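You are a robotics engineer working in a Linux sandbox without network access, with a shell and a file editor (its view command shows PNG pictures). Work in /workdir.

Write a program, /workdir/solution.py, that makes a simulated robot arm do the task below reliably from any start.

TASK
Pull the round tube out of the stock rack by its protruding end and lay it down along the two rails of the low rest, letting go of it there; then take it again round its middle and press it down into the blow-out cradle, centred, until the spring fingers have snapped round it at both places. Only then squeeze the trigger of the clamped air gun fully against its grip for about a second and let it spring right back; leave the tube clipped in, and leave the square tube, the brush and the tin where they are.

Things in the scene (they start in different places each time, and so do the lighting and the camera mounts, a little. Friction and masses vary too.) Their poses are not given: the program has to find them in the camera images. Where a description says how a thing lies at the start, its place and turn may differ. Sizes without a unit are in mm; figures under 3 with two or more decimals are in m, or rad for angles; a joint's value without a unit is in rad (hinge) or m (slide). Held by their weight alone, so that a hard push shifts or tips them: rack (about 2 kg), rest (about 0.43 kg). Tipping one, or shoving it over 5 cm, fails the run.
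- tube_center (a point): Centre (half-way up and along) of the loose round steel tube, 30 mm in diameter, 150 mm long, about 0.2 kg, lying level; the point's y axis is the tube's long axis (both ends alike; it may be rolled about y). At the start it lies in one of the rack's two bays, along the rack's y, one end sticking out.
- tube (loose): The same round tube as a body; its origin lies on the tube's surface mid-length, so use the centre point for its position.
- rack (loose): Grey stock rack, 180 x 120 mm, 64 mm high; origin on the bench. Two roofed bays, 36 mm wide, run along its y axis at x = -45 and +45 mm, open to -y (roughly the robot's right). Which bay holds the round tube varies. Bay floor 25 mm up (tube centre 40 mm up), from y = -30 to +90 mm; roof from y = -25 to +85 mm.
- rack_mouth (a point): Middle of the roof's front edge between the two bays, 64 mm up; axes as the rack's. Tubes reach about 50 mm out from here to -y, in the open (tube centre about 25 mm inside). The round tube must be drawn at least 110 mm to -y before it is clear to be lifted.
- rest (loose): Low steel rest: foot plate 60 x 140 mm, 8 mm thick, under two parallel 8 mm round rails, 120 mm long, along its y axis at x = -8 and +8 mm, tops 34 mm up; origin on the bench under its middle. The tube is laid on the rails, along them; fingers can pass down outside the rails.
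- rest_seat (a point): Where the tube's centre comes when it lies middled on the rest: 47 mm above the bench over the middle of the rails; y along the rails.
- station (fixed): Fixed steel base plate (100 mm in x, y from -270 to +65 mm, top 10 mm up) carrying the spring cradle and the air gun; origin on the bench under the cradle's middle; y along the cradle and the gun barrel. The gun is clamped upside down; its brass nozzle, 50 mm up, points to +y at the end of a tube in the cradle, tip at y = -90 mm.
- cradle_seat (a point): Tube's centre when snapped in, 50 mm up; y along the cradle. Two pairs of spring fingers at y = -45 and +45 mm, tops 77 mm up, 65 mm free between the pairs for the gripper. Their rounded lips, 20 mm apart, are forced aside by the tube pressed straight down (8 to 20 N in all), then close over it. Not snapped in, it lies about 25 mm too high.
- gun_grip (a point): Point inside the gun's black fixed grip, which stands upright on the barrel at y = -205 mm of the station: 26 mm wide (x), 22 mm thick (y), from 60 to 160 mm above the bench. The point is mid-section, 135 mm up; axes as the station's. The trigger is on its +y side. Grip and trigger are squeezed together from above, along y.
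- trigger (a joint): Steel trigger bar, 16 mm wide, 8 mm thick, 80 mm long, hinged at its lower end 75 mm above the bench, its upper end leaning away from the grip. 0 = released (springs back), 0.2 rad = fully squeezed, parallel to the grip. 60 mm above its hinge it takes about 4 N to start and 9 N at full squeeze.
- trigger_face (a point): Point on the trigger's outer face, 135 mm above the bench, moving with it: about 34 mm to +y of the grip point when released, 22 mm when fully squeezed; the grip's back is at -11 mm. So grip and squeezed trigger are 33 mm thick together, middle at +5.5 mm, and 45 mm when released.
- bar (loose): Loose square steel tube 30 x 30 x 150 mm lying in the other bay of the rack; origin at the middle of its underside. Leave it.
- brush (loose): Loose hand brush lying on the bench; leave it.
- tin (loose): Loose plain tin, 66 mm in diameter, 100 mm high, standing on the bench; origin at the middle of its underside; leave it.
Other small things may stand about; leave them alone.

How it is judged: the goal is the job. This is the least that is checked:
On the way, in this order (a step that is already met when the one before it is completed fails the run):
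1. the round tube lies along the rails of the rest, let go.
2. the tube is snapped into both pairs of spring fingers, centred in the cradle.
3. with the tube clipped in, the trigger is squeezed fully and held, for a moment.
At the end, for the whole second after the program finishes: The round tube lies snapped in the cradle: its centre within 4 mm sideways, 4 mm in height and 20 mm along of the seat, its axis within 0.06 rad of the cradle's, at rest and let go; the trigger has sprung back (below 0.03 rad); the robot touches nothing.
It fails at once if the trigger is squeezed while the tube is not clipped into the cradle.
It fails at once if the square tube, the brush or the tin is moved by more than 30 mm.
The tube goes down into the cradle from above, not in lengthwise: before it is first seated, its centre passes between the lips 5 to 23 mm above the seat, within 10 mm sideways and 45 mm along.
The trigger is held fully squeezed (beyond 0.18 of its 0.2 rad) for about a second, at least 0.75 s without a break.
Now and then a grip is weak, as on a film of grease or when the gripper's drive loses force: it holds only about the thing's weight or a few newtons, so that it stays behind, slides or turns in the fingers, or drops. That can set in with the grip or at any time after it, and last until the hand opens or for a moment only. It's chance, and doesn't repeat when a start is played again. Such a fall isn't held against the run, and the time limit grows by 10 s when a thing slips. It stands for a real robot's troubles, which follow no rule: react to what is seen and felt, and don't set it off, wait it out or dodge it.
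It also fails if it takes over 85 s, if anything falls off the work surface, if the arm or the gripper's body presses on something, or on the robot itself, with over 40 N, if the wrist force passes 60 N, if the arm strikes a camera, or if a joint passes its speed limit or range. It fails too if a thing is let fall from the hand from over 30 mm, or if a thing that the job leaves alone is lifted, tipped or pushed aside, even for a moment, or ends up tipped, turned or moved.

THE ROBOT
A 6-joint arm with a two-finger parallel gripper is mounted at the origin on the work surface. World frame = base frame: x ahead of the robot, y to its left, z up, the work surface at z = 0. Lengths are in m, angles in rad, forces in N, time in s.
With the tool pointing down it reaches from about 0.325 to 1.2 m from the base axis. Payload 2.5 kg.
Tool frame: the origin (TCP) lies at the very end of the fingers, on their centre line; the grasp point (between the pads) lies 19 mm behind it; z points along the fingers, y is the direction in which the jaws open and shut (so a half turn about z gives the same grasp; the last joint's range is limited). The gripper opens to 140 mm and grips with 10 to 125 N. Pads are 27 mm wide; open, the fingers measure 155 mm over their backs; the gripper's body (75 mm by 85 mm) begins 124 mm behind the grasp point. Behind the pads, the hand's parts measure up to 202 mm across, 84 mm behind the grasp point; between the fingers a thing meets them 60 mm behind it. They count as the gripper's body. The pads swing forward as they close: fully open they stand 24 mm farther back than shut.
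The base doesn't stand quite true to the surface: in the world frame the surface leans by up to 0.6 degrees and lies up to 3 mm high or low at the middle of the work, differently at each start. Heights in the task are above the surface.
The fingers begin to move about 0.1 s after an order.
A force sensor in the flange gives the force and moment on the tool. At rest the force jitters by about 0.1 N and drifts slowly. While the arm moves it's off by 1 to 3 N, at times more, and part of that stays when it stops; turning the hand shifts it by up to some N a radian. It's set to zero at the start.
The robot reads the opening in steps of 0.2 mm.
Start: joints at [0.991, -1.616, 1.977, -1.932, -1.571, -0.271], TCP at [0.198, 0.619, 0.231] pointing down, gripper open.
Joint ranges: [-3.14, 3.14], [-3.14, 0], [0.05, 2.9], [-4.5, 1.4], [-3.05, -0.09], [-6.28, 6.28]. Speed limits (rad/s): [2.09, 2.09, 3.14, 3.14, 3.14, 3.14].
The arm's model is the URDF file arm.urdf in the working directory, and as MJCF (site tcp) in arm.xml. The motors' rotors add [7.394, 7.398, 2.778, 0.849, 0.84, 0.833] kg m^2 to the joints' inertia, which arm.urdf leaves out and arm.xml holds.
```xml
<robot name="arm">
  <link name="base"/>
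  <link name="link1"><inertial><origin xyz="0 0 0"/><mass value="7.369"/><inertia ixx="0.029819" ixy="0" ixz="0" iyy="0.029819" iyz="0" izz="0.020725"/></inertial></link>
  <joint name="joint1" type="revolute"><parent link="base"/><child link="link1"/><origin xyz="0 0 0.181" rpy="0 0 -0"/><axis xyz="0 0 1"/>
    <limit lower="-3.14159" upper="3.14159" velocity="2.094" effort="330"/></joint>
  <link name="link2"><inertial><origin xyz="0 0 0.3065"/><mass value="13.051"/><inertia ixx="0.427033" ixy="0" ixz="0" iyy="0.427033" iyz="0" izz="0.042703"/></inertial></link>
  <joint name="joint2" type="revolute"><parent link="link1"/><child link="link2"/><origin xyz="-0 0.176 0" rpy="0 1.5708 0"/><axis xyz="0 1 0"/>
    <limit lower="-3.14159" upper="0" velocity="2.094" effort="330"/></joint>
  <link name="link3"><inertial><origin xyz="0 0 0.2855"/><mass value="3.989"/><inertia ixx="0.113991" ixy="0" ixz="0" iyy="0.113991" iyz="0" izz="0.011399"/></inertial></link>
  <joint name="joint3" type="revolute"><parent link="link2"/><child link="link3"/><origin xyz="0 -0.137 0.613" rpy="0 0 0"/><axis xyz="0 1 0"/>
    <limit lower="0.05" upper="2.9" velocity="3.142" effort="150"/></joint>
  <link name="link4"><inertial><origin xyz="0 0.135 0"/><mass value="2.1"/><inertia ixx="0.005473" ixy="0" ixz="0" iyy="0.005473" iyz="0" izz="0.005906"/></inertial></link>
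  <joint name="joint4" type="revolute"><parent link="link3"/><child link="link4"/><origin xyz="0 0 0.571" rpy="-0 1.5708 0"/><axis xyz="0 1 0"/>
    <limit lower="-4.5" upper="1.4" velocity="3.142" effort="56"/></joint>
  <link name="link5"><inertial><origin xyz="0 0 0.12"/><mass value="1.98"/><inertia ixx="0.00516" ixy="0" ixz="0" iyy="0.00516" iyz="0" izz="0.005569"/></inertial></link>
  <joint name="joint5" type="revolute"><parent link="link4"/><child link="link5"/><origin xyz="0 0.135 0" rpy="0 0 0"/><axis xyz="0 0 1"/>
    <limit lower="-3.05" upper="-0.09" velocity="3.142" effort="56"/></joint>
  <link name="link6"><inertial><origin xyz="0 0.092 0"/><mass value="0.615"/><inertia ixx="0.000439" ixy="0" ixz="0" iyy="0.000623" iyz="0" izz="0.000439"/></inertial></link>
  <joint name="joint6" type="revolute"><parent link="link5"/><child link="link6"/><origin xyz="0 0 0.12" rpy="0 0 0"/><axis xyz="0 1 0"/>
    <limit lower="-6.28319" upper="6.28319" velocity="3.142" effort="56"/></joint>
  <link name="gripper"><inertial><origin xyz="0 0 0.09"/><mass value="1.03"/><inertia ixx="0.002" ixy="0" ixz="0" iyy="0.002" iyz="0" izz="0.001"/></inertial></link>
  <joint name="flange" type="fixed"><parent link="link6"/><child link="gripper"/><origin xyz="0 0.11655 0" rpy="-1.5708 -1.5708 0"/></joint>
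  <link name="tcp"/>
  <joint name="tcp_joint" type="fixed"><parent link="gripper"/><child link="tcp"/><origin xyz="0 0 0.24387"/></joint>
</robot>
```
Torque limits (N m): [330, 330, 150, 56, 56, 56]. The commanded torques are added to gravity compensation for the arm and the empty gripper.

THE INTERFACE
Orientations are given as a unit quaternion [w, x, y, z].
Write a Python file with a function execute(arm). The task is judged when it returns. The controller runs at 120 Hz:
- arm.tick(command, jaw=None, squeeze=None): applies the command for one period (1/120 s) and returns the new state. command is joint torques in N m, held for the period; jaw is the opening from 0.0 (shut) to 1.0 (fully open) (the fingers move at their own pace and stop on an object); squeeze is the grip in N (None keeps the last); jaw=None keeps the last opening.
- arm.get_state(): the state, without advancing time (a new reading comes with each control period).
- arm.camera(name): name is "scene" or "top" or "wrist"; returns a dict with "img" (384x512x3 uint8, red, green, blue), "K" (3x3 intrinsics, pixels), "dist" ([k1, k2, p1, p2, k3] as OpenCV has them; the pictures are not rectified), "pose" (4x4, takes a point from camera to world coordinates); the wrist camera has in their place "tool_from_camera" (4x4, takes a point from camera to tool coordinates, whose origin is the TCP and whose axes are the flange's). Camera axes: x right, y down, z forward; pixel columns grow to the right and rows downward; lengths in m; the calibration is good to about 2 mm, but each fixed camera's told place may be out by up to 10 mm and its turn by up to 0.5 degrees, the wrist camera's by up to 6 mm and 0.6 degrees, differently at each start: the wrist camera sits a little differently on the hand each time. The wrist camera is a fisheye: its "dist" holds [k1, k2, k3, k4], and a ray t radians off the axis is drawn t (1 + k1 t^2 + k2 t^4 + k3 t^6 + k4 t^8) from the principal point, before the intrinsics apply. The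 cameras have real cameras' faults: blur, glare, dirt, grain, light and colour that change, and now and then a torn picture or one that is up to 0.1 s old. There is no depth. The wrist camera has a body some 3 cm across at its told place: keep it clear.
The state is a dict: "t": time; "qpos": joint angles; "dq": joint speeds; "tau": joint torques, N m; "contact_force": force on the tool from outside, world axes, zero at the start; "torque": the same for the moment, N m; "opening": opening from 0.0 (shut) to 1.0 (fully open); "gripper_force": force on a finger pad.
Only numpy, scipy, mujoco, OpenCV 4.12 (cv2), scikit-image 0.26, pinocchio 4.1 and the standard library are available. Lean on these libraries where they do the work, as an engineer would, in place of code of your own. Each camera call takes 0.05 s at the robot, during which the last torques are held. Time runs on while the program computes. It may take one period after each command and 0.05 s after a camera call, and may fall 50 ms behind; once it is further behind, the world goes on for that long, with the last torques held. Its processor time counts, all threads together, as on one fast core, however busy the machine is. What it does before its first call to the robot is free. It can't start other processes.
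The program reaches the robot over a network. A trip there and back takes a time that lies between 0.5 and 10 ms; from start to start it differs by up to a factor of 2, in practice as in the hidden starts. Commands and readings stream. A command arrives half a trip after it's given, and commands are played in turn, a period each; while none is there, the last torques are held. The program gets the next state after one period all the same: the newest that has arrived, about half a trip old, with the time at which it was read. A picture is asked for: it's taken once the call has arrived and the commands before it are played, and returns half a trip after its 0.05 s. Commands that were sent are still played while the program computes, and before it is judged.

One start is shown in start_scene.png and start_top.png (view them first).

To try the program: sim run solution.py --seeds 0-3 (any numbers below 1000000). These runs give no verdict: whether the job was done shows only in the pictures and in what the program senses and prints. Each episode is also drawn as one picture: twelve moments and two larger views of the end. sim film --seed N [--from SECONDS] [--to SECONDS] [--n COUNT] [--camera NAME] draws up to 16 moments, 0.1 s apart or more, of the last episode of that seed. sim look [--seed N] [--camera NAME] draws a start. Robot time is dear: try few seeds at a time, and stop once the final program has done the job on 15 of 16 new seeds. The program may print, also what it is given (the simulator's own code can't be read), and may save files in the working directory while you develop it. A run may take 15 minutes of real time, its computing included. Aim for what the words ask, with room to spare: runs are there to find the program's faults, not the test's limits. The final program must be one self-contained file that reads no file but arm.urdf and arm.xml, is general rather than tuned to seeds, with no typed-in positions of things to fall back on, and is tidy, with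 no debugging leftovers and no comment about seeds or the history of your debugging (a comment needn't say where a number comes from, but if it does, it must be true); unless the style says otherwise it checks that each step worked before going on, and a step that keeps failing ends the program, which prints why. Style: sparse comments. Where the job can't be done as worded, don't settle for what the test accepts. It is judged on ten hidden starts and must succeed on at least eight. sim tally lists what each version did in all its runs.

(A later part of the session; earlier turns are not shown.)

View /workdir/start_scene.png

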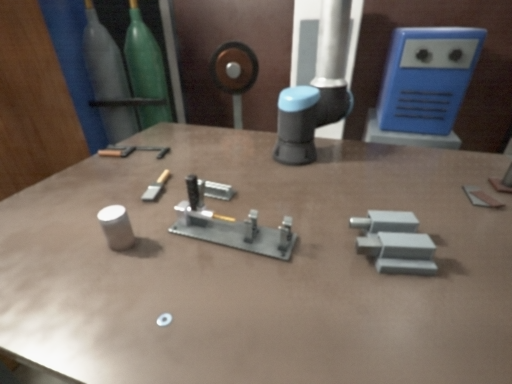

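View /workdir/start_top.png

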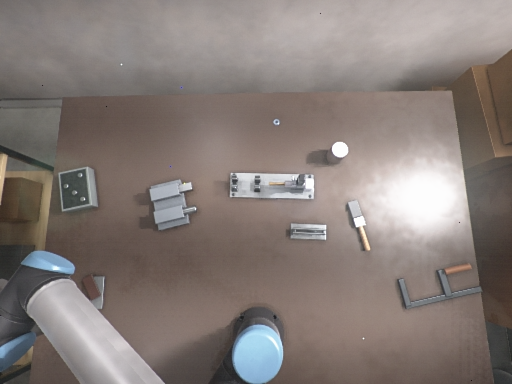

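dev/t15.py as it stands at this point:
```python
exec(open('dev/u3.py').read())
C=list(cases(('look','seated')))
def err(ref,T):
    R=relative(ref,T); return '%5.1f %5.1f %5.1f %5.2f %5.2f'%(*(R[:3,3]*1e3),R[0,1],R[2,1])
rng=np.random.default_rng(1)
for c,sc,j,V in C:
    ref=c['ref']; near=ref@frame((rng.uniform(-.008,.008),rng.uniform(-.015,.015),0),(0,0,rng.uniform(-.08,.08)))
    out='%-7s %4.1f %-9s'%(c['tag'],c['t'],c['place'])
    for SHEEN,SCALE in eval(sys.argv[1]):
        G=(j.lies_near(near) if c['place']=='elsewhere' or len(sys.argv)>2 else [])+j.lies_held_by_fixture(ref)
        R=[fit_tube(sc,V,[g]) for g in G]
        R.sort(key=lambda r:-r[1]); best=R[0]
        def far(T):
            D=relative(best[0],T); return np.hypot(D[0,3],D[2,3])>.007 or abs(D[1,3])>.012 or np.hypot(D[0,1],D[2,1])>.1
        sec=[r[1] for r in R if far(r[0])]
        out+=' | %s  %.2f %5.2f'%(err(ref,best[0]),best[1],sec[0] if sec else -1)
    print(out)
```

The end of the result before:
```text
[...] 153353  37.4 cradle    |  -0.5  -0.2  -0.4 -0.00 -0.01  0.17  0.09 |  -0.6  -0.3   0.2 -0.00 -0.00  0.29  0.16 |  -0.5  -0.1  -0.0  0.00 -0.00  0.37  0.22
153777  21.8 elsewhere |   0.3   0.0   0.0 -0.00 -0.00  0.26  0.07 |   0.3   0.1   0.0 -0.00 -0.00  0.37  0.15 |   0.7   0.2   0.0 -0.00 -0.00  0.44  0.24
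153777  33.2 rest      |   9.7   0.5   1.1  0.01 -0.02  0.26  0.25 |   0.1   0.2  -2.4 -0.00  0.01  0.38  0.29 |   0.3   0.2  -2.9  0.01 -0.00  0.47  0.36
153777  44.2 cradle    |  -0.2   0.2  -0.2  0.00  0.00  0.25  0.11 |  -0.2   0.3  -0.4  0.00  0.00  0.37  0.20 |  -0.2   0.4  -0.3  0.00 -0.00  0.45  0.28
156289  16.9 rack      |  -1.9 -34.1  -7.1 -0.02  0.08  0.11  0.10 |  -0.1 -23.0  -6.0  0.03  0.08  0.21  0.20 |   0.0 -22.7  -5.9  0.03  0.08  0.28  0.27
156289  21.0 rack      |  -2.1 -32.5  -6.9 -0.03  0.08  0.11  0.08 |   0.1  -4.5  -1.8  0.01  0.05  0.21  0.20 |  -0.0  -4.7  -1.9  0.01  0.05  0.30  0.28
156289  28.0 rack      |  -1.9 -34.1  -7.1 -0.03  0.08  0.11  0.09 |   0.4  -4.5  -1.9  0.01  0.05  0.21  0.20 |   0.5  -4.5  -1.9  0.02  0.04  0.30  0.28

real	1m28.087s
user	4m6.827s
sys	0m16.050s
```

```bash
cd /workdir && cat > dev/t16.py <<'EOF'
exec(open('dev/u3.py').read())
C=list(cases(('look','seated')))
rng=np.random.default_rng(1)
for c,sc,j,V in C:
    ref=c['ref']
    out='%-7s %4.1f %-9s'%(c['tag'],c['t'],c['place'])
    sets={'rest':j.lies_on_rest(),'cradle':j.lies_in_cradle(True),'rack':j.lies_in_bay(),'near':j.lies_near(ref@frame((rng.choice([-.09,.09]),rng.uniform(-.03,.06),0),(0,0,rng.uniform(-.3,.3))))}
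    for SHEEN,SCALE in eval(sys.argv[1]):
        out+=' |'
        for k,G in sets.items():
            if k==c['place']: out+='   *  '; continue
            out+=' %5.2f'%fit_tube(sc,V,G)[1]
    print(out)
EOF
cat > dev/t17.py <<'EOF'
exec(open('dev/u3.py').read())
def err(ref,T):
    R=relative(ref,T); return '%5.1f %5.1f %5.1f %5.2f %5.2f'%(*(R[:3,3]*1e3),R[0,1],R[2,1])
for c,sc,j,V in cases(('held',)):
    ref=c['ref']; along=c['grip'][1,3]
    out='%-7s %4.1f %5.3f'%(c['tag'],c['t'],along)
    for SHEEN,SCALE in eval(sys.argv[1]):
        a=fit_tube(sc,V,[(ref,IN_HAND)],along); b=fit_tube(sc,V,[(pitched(ref, along, p), SLIPPED) for p in (0, -0.38, -0.76, 0.38)],along)
        out+=' | %.2f %.2f %s %s'%(a[1],b[1],'SLIP' if b[1]>a[1] else '    ',err(ref,b[0]))
    print(out)
EOF
export OMP_NUM_THREADS=1; python dev/t16.py "[(0,.15),(.15,.15)]" > /tmp/a.txt & python dev/t17.py "[(0,.15),(.15,.15)]"; wait; cat /tmp/a.txt
```

```text
s14     19.5 -0.049 | 0.19 0.17        4.7  12.9 -35.3  0.04 -0.38 | 0.28 0.28       -1.2  12.6 -39.8 -0.01 -0.40
s14     21.2 -0.049 | 0.24 0.18        0.0   0.7   0.5 -0.00 -0.03 | 0.35 0.29       -0.0   0.2  -0.6 -0.00 -0.01
s14     24.0 -0.049 | 0.28 0.24        0.5  -0.4  -4.5  0.00  0.02 | 0.39 0.35        0.6  -0.9  -5.9 -0.00  0.04
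s14     32.7 0.000 | 0.29 0.23        0.2  -2.0  -2.4 -0.00 -0.01 | 0.37 0.31       -0.3  -2.2  -2.6  0.01 -0.01
s14     35.1 0.000 | 0.22 0.16        1.2  -0.9  -0.9 -0.00 -0.01 | 0.30 0.25        0.9  -0.9  -0.9  0.00  0.00
d2      17.5 -0.049 | 0.28 0.22       -0.0  -0.9  -0.3  0.00  0.00 | 0.38 0.32       -0.3  -0.1  -0.8  0.00 -0.01
d2      18.9 -0.049 | 0.21 0.15        0.3   6.1  -1.5 -0.01  0.02 | 0.31 0.25       -0.8  -0.7  -1.1  0.02  0.01
d2      20.7 -0.049 | 0.04 0.17 SLIP   4.4  -2.7 -29.3  0.04 -0.36 | 0.13 0.24 SLIP  -0.4  -5.0 -33.8 -0.03 -0.39
d2      36.7 0.000 | 0.10 0.20 SLIP  -0.3  -1.9  13.9 -0.08 -0.17 | 0.18 0.29 SLIP  -0.6  -0.9   7.1 -0.08 -0.05
d2      37.6 0.000 | 0.10 0.20 SLIP   0.1  -1.2   7.8 -0.09 -0.05 | 0.19 0.28 SLIP   0.2  -0.9   7.9 -0.09 -0.05
d2      48.3 0.000 | 0.13 0.16 SLIP   0.3  10.7  -1.4  0.00 -0.00 | 0.21 0.25 SLIP  -0.0  10.1  -2.1  0.00 -0.00
d2      49.2 0.000 | 0.13 0.16 SLIP  -0.2  10.3  -1.2  0.01  0.00 | 0.21 0.25 SLIP  -0.6  10.7  -2.6  0.01  0.03
d2      59.2 0.000 | 0.24 0.18        0.9  -0.8  -0.6 -0.01 -0.01 | 0.32 0.26        0.0  -0.8  -2.1  0.00 -0.01
d2      61.2 0.000 | 0.20 0.17        0.8  -1.4  -4.8 -0.01 -0.04 | 0.27 0.22       -0.0  -2.0  -3.2  0.00 -0.06
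d2      69.7 0.000 | 0.25 0.21       -0.8  -1.8   2.2 -0.00 -0.10 | 0.34 0.30        0.1  -1.8   2.2 -0.02 -0.10
d2      72.1 0.000 | 0.22 0.17        0.2  -1.4   0.0 -0.02 -0.03 | 0.31 0.26        0.4  -1.3   0.3 -0.02 -0.02
d11     17.2 -0.046 | 0.13 0.08        0.7   0.9 -10.5  0.03  0.02 | 0.23 0.20        0.2  10.1 -34.8  0.01 -0.36
d11     18.5 -0.046 | 0.11 0.10        1.6  12.1  -9.6  0.00 -0.04 | 0.21 0.19        1.6   0.5  -9.7  0.00  0.03
d11     21.1 -0.046 | 0.35 0.29        0.1   0.3  -4.0 -0.01 -0.01 | 0.45 0.40        0.2   0.4  -3.7 -0.01  0.00
d11     29.5 0.000 | 0.29 0.24       -0.7  -1.4   4.0  0.01 -0.17 | 0.37 0.33        0.4  -0.8  -2.3 -0.01 -0.02
d11     31.3 0.000 | 0.09 0.24 SLIP   0.5   1.6 -11.0  0.07 -0.03 | 0.11 0.32 SLIP   0.3   1.8 -11.5  0.08 -0.03
d11     43.3 0.000 | 0.23 0.18        1.3  -1.2  -1.7 -0.02 -0.04 | 0.32 0.26        0.2  -0.8  -2.3  0.00 -0.02
d11     45.0 0.000 | 0.20 0.14        1.0  -0.9  -0.6 -0.01 -0.04 | 0.29 0.24        0.8  -0.9   0.1 -0.01 -0.05
s8      25.4 0.000 | 0.28 0.21        0.6   0.2   0.1 -0.01 -0.05 | 0.35 0.31       -0.4   0.6   0.4  0.01 -0.02
s8      26.9 0.000 | 0.23 0.18       -0.6   0.4   1.9  0.01 -0.03 | 0.33 0.25       -0.5   0.6  -0.4  0.00 -0.01
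s8      29.8 0.000 | 0.31 0.27       -0.9   1.9   1.0  0.00 -0.05 | 0.40 0.36       -0.6   1.9   0.9 -0.00 -0.05
s8      38.5 0.000 | 0.31 0.27       -1.1  -0.5   2.3  0.01 -0.08 | 0.40 0.35       -1.5   0.1   0.6  0.02 -0.05
s8      40.7 0.000 | 0.24 0.20        0.2   0.6   5.0 -0.00 -0.10 | 0.32 0.26        0.1  -0.4   1.1 -0.01 -0.03
s8      42.9 0.000 | 0.27 0.19       -0.5  -0.5   1.3  0.00  0.01 | 0.36 0.28       -0.2  -0.7   1.6 -0.01 -0.01
s11     17.6 -0.046 | 0.13 0.08        0.6   0.6 -10.4  0.03 -0.00 | 0.24 0.19        0.5   0.5 -10.2  0.02 -0.01
s11     19.0 -0.046 | 0.11 0.10        1.6  11.4  -9.6  0.00 -0.01 | 0.22 0.19        0.5   0.6  -9.7  0.03  0.03
s11     21.6 -0.046 | 0.35 0.30        0.2   0.4  -4.0 -0.01  0.01 | 0.46 0.40        0.1   0.1  -3.6 -0.01  0.00
s11     29.5 0.000 | 0.21 0.16        1.5  -0.9  -4.9 -0.03  0.02 | 0.30 0.26        1.1  -1.2  -3.1 -0.02 -0.03
s11     38.3 0.000 | 0.29 0.24        0.0  -2.2   5.4 -0.00 -0.16 | 0.38 0.33        0.8  -1.1  -2.7 -0.02 -0.02
s11     40.4 0.000 | 0.19 0.13        0.8   0.6  -4.5 -0.01  0.05 | 0.28 0.22        0.6  -1.2  -0.7 -0.01 -0.04
s0      16.8 -0.047 | 0.23 0.17       -0.2   0.5  -1.4 -0.00  0.04 | 0.34 0.28       -0.0   0.0  -0.2 -0.00  0.01
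s0      18.2 -0.047 | 0.19 0.15        0.3   9.1  -2.1  0.00  0.05 | 0.27 0.25        0.3   9.2  -4.5 -0.01  0.07
s0      19.9 -0.047 | 0.31 0.26       -0.4  -0.5  -2.9  0.00 -0.00 | 0.42 0.36       -0.4  -0.2  -3.4  0.00  0.03
s0      28.4 0.000 | 0.22 0.16       -0.6  -0.9   5.6  0.00 -0.17 | 0.30 0.25        0.4  -0.5  -1.3 -0.02 -0.02
s0      30.6 0.000 | 0.22 0.16        1.8  -1.2   2.2 -0.04 -0.06 | 0.31 0.25        0.9  -1.2   1.0 -0.02 -0.05
e2      17.5 -0.049 | 0.28 0.22        0.2  -0.2  -1.5 -0.00  0.00 | 0.39 0.33        0.1  -0.3  -1.8  0.00  0.02
e2      19.0 -0.049 | 0.21 0.15       -0.1   5.9  -1.6  0.00  0.03 | 0.32 0.26       -0.3  -0.8  -0.8  0.01  0.02
e2      20.5 -0.049 | 0.05 0.19 SLIP   2.0  11.0 -70.9  0.07 -0.74 | 0.14 0.24 SLIP  -1.7 -11.4 -28.8  0.02 -0.35
e2      32.8 0.000 | 0.17 0.12       -1.2   1.1   5.7  0.03 -0.10 | 0.24 0.19       -0.9   1.0   5.7  0.02 -0.11
e2      34.4 0.000 | 0.27 0.22        0.4  -1.7  -1.6 -0.01 -0.05 | 0.36 0.30        0.2  -0.6  -0.9 -0.00 -0.05
e2      42.2 0.000 | 0.24 0.19       -1.5  -1.4   2.7  0.02 -0.11 | 0.32 0.28       -1.6  -1.5   3.5  0.02 -0.11
e2      44.2 0.000 | 0.23 0.17        0.8  -1.4   1.3 -0.01 -0.02 | 0.31 0.26       -0.0  -1.5   1.1  0.00 -0.02
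p9      17.8 -0.048 | 0.19 0.15        0.4   0.9  -5.2 -0.01  0.05 | 0.30 0.26        0.3   0.7  -5.5 -0.01  0.06
p9      19.2 -0.048 | 0.24 0.19        0.1   0.2  -3.3 -0.00  0.01 | 0.35 0.29        0.2   0.5  -4.2 -0.00  0.04
p9      20.3 -0.048 | 0.11 0.21 SLIP  -0.2  -7.4 -30.9 -0.01 -0.40 | 0.21 0.31 SLIP   0.0  -6.9 -30.8 -0.01 -0.42
p9      21.1 -0.048 | 0.11 0.20 SLIP  -0.0  -6.4 -31.1 -0.01 -0.43 | 0.20 0.31 SLIP  -0.1  -7.0 -31.3 -0.01 -0.42
p9      37.6 0.000 | 0.15 0.21 SLIP   0.0   0.9 -10.1  0.00 -0.01 | 0.24 0.28 SLIP   0.3   0.8 -10.4 -0.01 -0.01
p9      39.0 -0.001 | 0.21 0.16       -0.4  -0.9   0.8 -0.01 -0.01 | 0.30 0.24       -0.5  -0.9  -0.4 -0.00 -0.00
p9      39.9 -0.001 | 0.33 0.27        0.2  -1.1   1.2 -0.00 -0.01 | 0.42 0.35       -0.2  -1.0   1.0  0.01 -0.00
p9      48.1 0.000 | 0.28 0.24        0.7  -0.4  -1.3 -0.02 -0.02 | 0.37 0.31        0.8  -0.6  -1.6 -0.02 -0.01
p9      50.0 0.000 | 0.26 0.20        0.1  -0.6  -3.4  0.01 -0.02 | 0.34 0.28        0.2  -0.6  -2.4  0.01 -0.01
152367  17.6 -0.046 | 0.13 0.19 SLIP   0.2  -0.8 -12.5 -0.01 -0.18 | 0.23 0.30 SLIP   0.1  -0.8 -14.0 -0.00 -0.16
152367  18.3 -0.046 | 0.12 0.20 SLIP   0.0  -1.0 -13.5  0.00 -0.18 | 0.23 0.30 SLIP  -0.1  -1.1 -14.0  0.00 -0.15
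152367  27.4 0.000 | 0.13 0.10        2.8   8.6 -27.7  0.09 -0.72 | 0.22 0.18        0.4  -2.1  -0.1  0.02 -0.18
152367  29.7 0.000 | 0.27 0.24       -0.9  -2.1   4.5  0.02 -0.16 | 0.36 0.32       -0.4  -2.0   5.8  0.01 -0.17
152367  37.7 0.000 | 0.29 0.23       -0.3  -2.0   5.1  0.00 -0.18 | 0.37 0.33        0.2  -2.2   3.8 -0.00 -0.16
152367  39.4 0.000 | 0.20 0.15        0.4  -1.0  -0.5 -0.01 -0.04 | 0.29 0.23        0.2  -0.8   0.4 -0.00 -0.04
153387  17.2 -0.048 | 0.18 0.15        0.2   1.1  -5.7 -0.00  0.08 | 0.29 0.26        0.2   0.9  -6.1  0.00  0.08
153387  18.7 -0.048 | 0.25 0.20        0.1   0.2  -3.7 -0.00  0.01 | 0.36 0.31        0.1   0.4  -3.3 -0.00  0.01
153387  19.7 -0.048 | 0.10 0.19 SLIP  -0.3  -7.2 -30.8 -0.01 -0.42 | 0.20 0.29 SLIP  -0.3  -7.2 -31.4 -0.01 -0.41
153387  20.5 -0.048 | 0.12 0.20 SLIP  -0.1  -6.9 -31.1 -0.01 -0.41 | 0.21 0.31 SLIP  -0.4  -7.1 -30.9 -0.01 -0.42
153387  31.1 0.000 | 0.22 0.16       -0.1  -0.5  -2.7 -0.00  0.00 | 0.31 0.25        0.6  -1.8  -1.8 -0.02 -0.01
153387  32.7 0.000 | 0.30 0.24       -0.0  -1.8  -2.1  0.01  0.00 | 0.39 0.33        0.1  -1.2  -2.4 -0.00 -0.00
153387  40.6 0.000 | 0.28 0.22        0.6  -1.0  -1.8 -0.01 -0.00 | 0.37 0.30       -0.6  -0.9  -2.3  0.00  0.01
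153387  42.4 0.000 | 0.26 0.19       -0.1  -0.7  -1.1  0.01 -0.03 | 0.34 0.27        0.1  -0.2  -0.9 -0.00 -0.02
153942  17.6 -0.045 | 0.30 0.25       -0.6   0.1  -0.2  0.00 -0.01 | 0.41 0.35       -0.2   0.0   0.8 -0.00 -0.01
153942  19.2 -0.045 | 0.23 0.18       -0.1  -0.8   0.6 -0.01 -0.01 | 0.33 0.29        4.9  26.7 -52.2  0.05 -0.59
153942  21.8 -0.045 | 0.36 0.30       -0.6  -0.1   0.0  0.00 -0.02 | 0.46 0.41       -0.7   0.2   0.5  0.00 -0.02
153942  29.7 0.000 | 0.30 0.25       -1.0  -0.4   1.8  0.01 -0.10 | 0.38 0.35       -0.9   0.0   3.2  0.00 -0.10
153942  33.0 0.000 | 0.26 0.20       -0.5  -1.8   1.1  0.00 -0.01 | 0.35 0.26       -1.0  -1.4   0.7  0.01  0.00
153942  42.9 0.000 | 0.29 0.22       -0.7  -0.6  -3.2 -0.00  0.01 | 0.37 0.31       -0.6  -0.8  -2.5 -0.01 -0.00
153942  43.5 0.000 | 0.28 0.19        1.5  -0.8  -1.9 -0.05 -0.02 | 0.36 0.31        0.4  -0.8  -2.2 -0.03 -0.02
153402  17.4 -0.047 | 0.25 0.19        0.2  -0.1  -0.9 -0.01  0.01 | 0.35 0.30        0.1   0.1  -1.4 -0.01  0.04
153402  18.9 -0.047 | 0.20 0.16        0.3   9.3  -2.7 -0.01  0.06 | 0.29 0.25        0.1   9.4  -3.9 -0.01  0.06
153402  20.3 -0.047 | 0.32 0.27       -0.3  -0.4  -2.9  0.00  0.01 | 0.43 0.37       -0.1  -0.8  -2.9 -0.00  0.00
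153402  28.2 0.000 | 0.26 0.20       -1.3  -1.8   5.0  0.01 -0.15 | 0.35 0.29       -1.0  -0.8  -3.6  0.01 -0.02
153402  29.8 0.000 | 0.08 0.04        0.9  -2.3 -11.6 -0.10  0.09 | 0.12 0.08       -0.0  -2.7  12.3  0.07 -0.00
153402  43.3 0.000 | 0.22 0.17        0.9  -0.5  -1.8 -0.02  0.01 | 0.31 0.25        0.4  -1.0  -2.4 -0.01  0.01
153402  44.8 0.000 | 0.25 0.16        0.3  -1.8   0.8 -0.01 -0.06 | 0.33 0.27        0.7  -1.2  -0.8 -0.02 -0.03
153353  17.8 -0.049 | 0.13 0.12       -0.7  14.2  11.6 -0.01 -0.01 | 0.24 0.22       -0.9  14.8  11.5 -0.00 -0.00
153353  19.4 -0.049 | 0.11 0.07       -0.5   5.5  12.2 -0.00  0.00 | 0.21 0.18       -0.8   5.4  11.7  0.01 -0.00
153353  21.8 -0.049 | 0.28 0.23        0.4   0.3  -4.7  0.00  0.05 | 0.38 0.34        0.3   0.9  -3.7  0.01  0.03
153353  29.5 0.000 | 0.17 0.13       -1.3  -1.8   5.9  0.03 -0.12 | 0.26 0.21        0.4  -0.9   2.0 -0.00 -0.03
153353  30.4 0.000 | 0.18 0.13        0.4  -1.6   0.3 -0.00 -0.02 | 0.27 0.21       -1.0  -1.3   2.6  0.03 -0.04
153353  33.0 0.000 | 0.20 0.13       -1.0  -1.4  -0.5  0.03  0.00 | 0.29 0.23        0.7  -1.1   1.0 -0.01 -0.03
153777  17.6 -0.048 | 0.18 0.22 SLIP   0.4  -2.5 -18.5 -0.00 -0.13 | 0.29 0.31 SLIP  -0.5  -5.2   0.6 -0.00 -0.18
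153777  18.3 -0.048 | 0.18 0.21 SLIP  -0.4  -5.5  -0.2  0.00 -0.18 | 0.29 0.31 SLIP  -0.8  -5.6  -1.2  0.01 -0.14
153777  28.8 0.000 | 0.21 0.17        0.3  -2.3  11.4  0.00 -0.27 | 0.29 0.24        0.2  -2.2   6.6  0.00 -0.18
153777  30.8 0.000 | 0.26 0.20       -1.2  -1.5  -4.9  0.01 -0.00 | 0.35 0.30       -0.3  -2.0  -5.1 -0.01 -0.03
153777  38.5 0.000 | 0.25 0.22       -0.3   0.6   3.9 -0.00 -0.17 | 0.33 0.31       -0.7   0.7   3.5  0.01 -0.13
153777  40.3 0.000 | 0.22 0.17       -0.3  -1.2   1.7  0.00 -0.03 | 0.31 0.22        1.1  -1.6   3.4 -0.03 -0.06
s14     27.1 rest      |   *    0.03  0.02  0.04 |   *    0.07  0.02  0.07
s14     39.2 cradle    |  0.07   *    0.02  0.08 |  0.12   *    0.03  0.10
d2      25.0 elsewhere |  0.09  0.05  0.05  0.02 |  0.06  0.09  0.04  0.03
d2      41.6 elsewhere |  0.08  0.09  0.05 -0.00 |  0.08  0.11  0.04 -0.00
d2      52.5 elsewhere |  0.09  0.11  0.05  0.00 |  0.09  0.14  0.05  0.01
d2      64.0 rest      |   *    0.06  0.01  0.06 |   *    0.07  0.04  0.07
d2      76.2 cradle    |  0.07   *    0.04  0.17 |  0.10   *    0.04  0.16
d11     23.9 rest      |   *    0.06  0.04  0.04 |   *    0.07  0.09  0.04
d11     36.2 elsewhere |  0.04  0.15  0.01 -0.01 |  0.04  0.17  0.03 -0.01
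d11     49.0 cradle    |  0.13   *   -0.01  0.03 |  0.14   *    0.00  0.03
s8      18.1 rack      |  0.01  0.07   *    0.04 |  0.01  0.09   *    0.04
s8      32.6 rest      |   *    0.08  0.02 -0.00 |   *    0.12  0.04 -0.03
s8      47.0 cradle    |  0.01   *    0.05  0.14 |  0.01   *    0.05  0.15
s11     24.4 rest      |   *    0.06  0.04  0.07 |   *    0.08  0.10  0.09
s11     32.5 rest      |   *    0.06  0.04  0.08 |   *    0.08  0.09  0.17
s11     44.6 cradle    |  0.14   *   -0.01  0.05 |  0.14   *   -0.00 -0.04
s0      22.7 rest      |   *    0.04  0.01  0.03 |   *    0.05  0.02  0.03
s0      35.3 cradle    |  0.06   *    0.06  0.05 |  0.15   *    0.07 -0.05
e2      24.4 elsewhere |  0.13  0.08  0.03  0.01 |  0.11  0.10  0.03  0.02
e2      36.8 rest      |   *    0.04  0.03  0.08 |   *    0.09  0.04  0.09
e2      48.1 cradle    |  0.16   *    0.04  0.08 |  0.14   *    0.06  0.08
p9      22.9 elsewhere |  0.06  0.06  0.03 -0.01 |  0.06  0.09  0.05  0.03
p9      28.9 elsewhere |  0.08  0.06  0.04 -0.01 |  0.07  0.09  0.04 -0.01
p9      42.6 rest      |   *    0.05  0.03  0.03 |   *    0.07  0.03  0.03
p9      53.8 cradle    |  0.10   *   -0.01  0.08 |  0.16   *    0.00  0.09
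152367  20.6 elsewhere |  0.04  0.06  0.10  0.01 |  0.03  0.10  0.21  0.00
152367  32.1 rest      |   *    0.06  0.04  0.12 |   *    0.08  0.08  0.18
152367  43.2 cradle    |  0.14   *   -0.01  0.05 |  0.15   *   -0.00  0.06
153387  24.1 elsewhere |  0.07  0.08  0.04  0.15 |  0.06  0.09  0.07  0.16
153387  35.0 rest      |   *    0.06  0.02  0.05 |   *    0.07  0.03  0.05
153387  46.0 cradle    |  0.10   *   -0.01  0.03 |  0.17   *   -0.00  0.04
153942  24.2 rest      |   *    0.08  0.02  0.02 |   *    0.09  0.04  0.03
153942  37.3 elsewhere |  0.01  0.19  0.05  0.20 |  0.01  0.32  0.06  0.20
153942  46.9 cradle    |  0.01   *    0.05  0.07 |  0.01   *    0.05 -0.03
153402  22.7 rest      |   *    0.03  0.00  0.02 |   *    0.06  0.02  0.02
153402  33.6 elsewhere |  0.14  0.03  0.00  0.06 |  0.14  0.04  0.03  0.03
153402  48.6 cradle    |  0.06   *    0.07  0.14 |  0.13   *    0.08  0.12
153353  24.2 rest      |   *    0.06  0.03  0.03 |   *    0.09  0.06  0.04
153353  37.4 cradle    | -0.01   *    0.03  0.05 | -0.01   *    0.05  0.07
153777  21.8 elsewhere |  0.02  0.06  0.04  0.00 | -0.01  0.08  0.06  0.01
153777  33.2 rest      |   *    0.05  0.04  0.15 |   *    0.06  0.07  0.17
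153777  44.2 cradle    |  0.13   *    0.04  0.07 |  0.15   *    0.04  0.07
156289  16.9 rack      |  0.02  0.06   *    0.06 |  0.02  0.09   *    0.08
156289  21.0 rack      |  0.02  0.06   *    0.04 |  0.02  0.08   *    0.05
156289  28.0 rack      |  0.02  0.06   *    0.03 |  0.02  0.08   *    0.03
```

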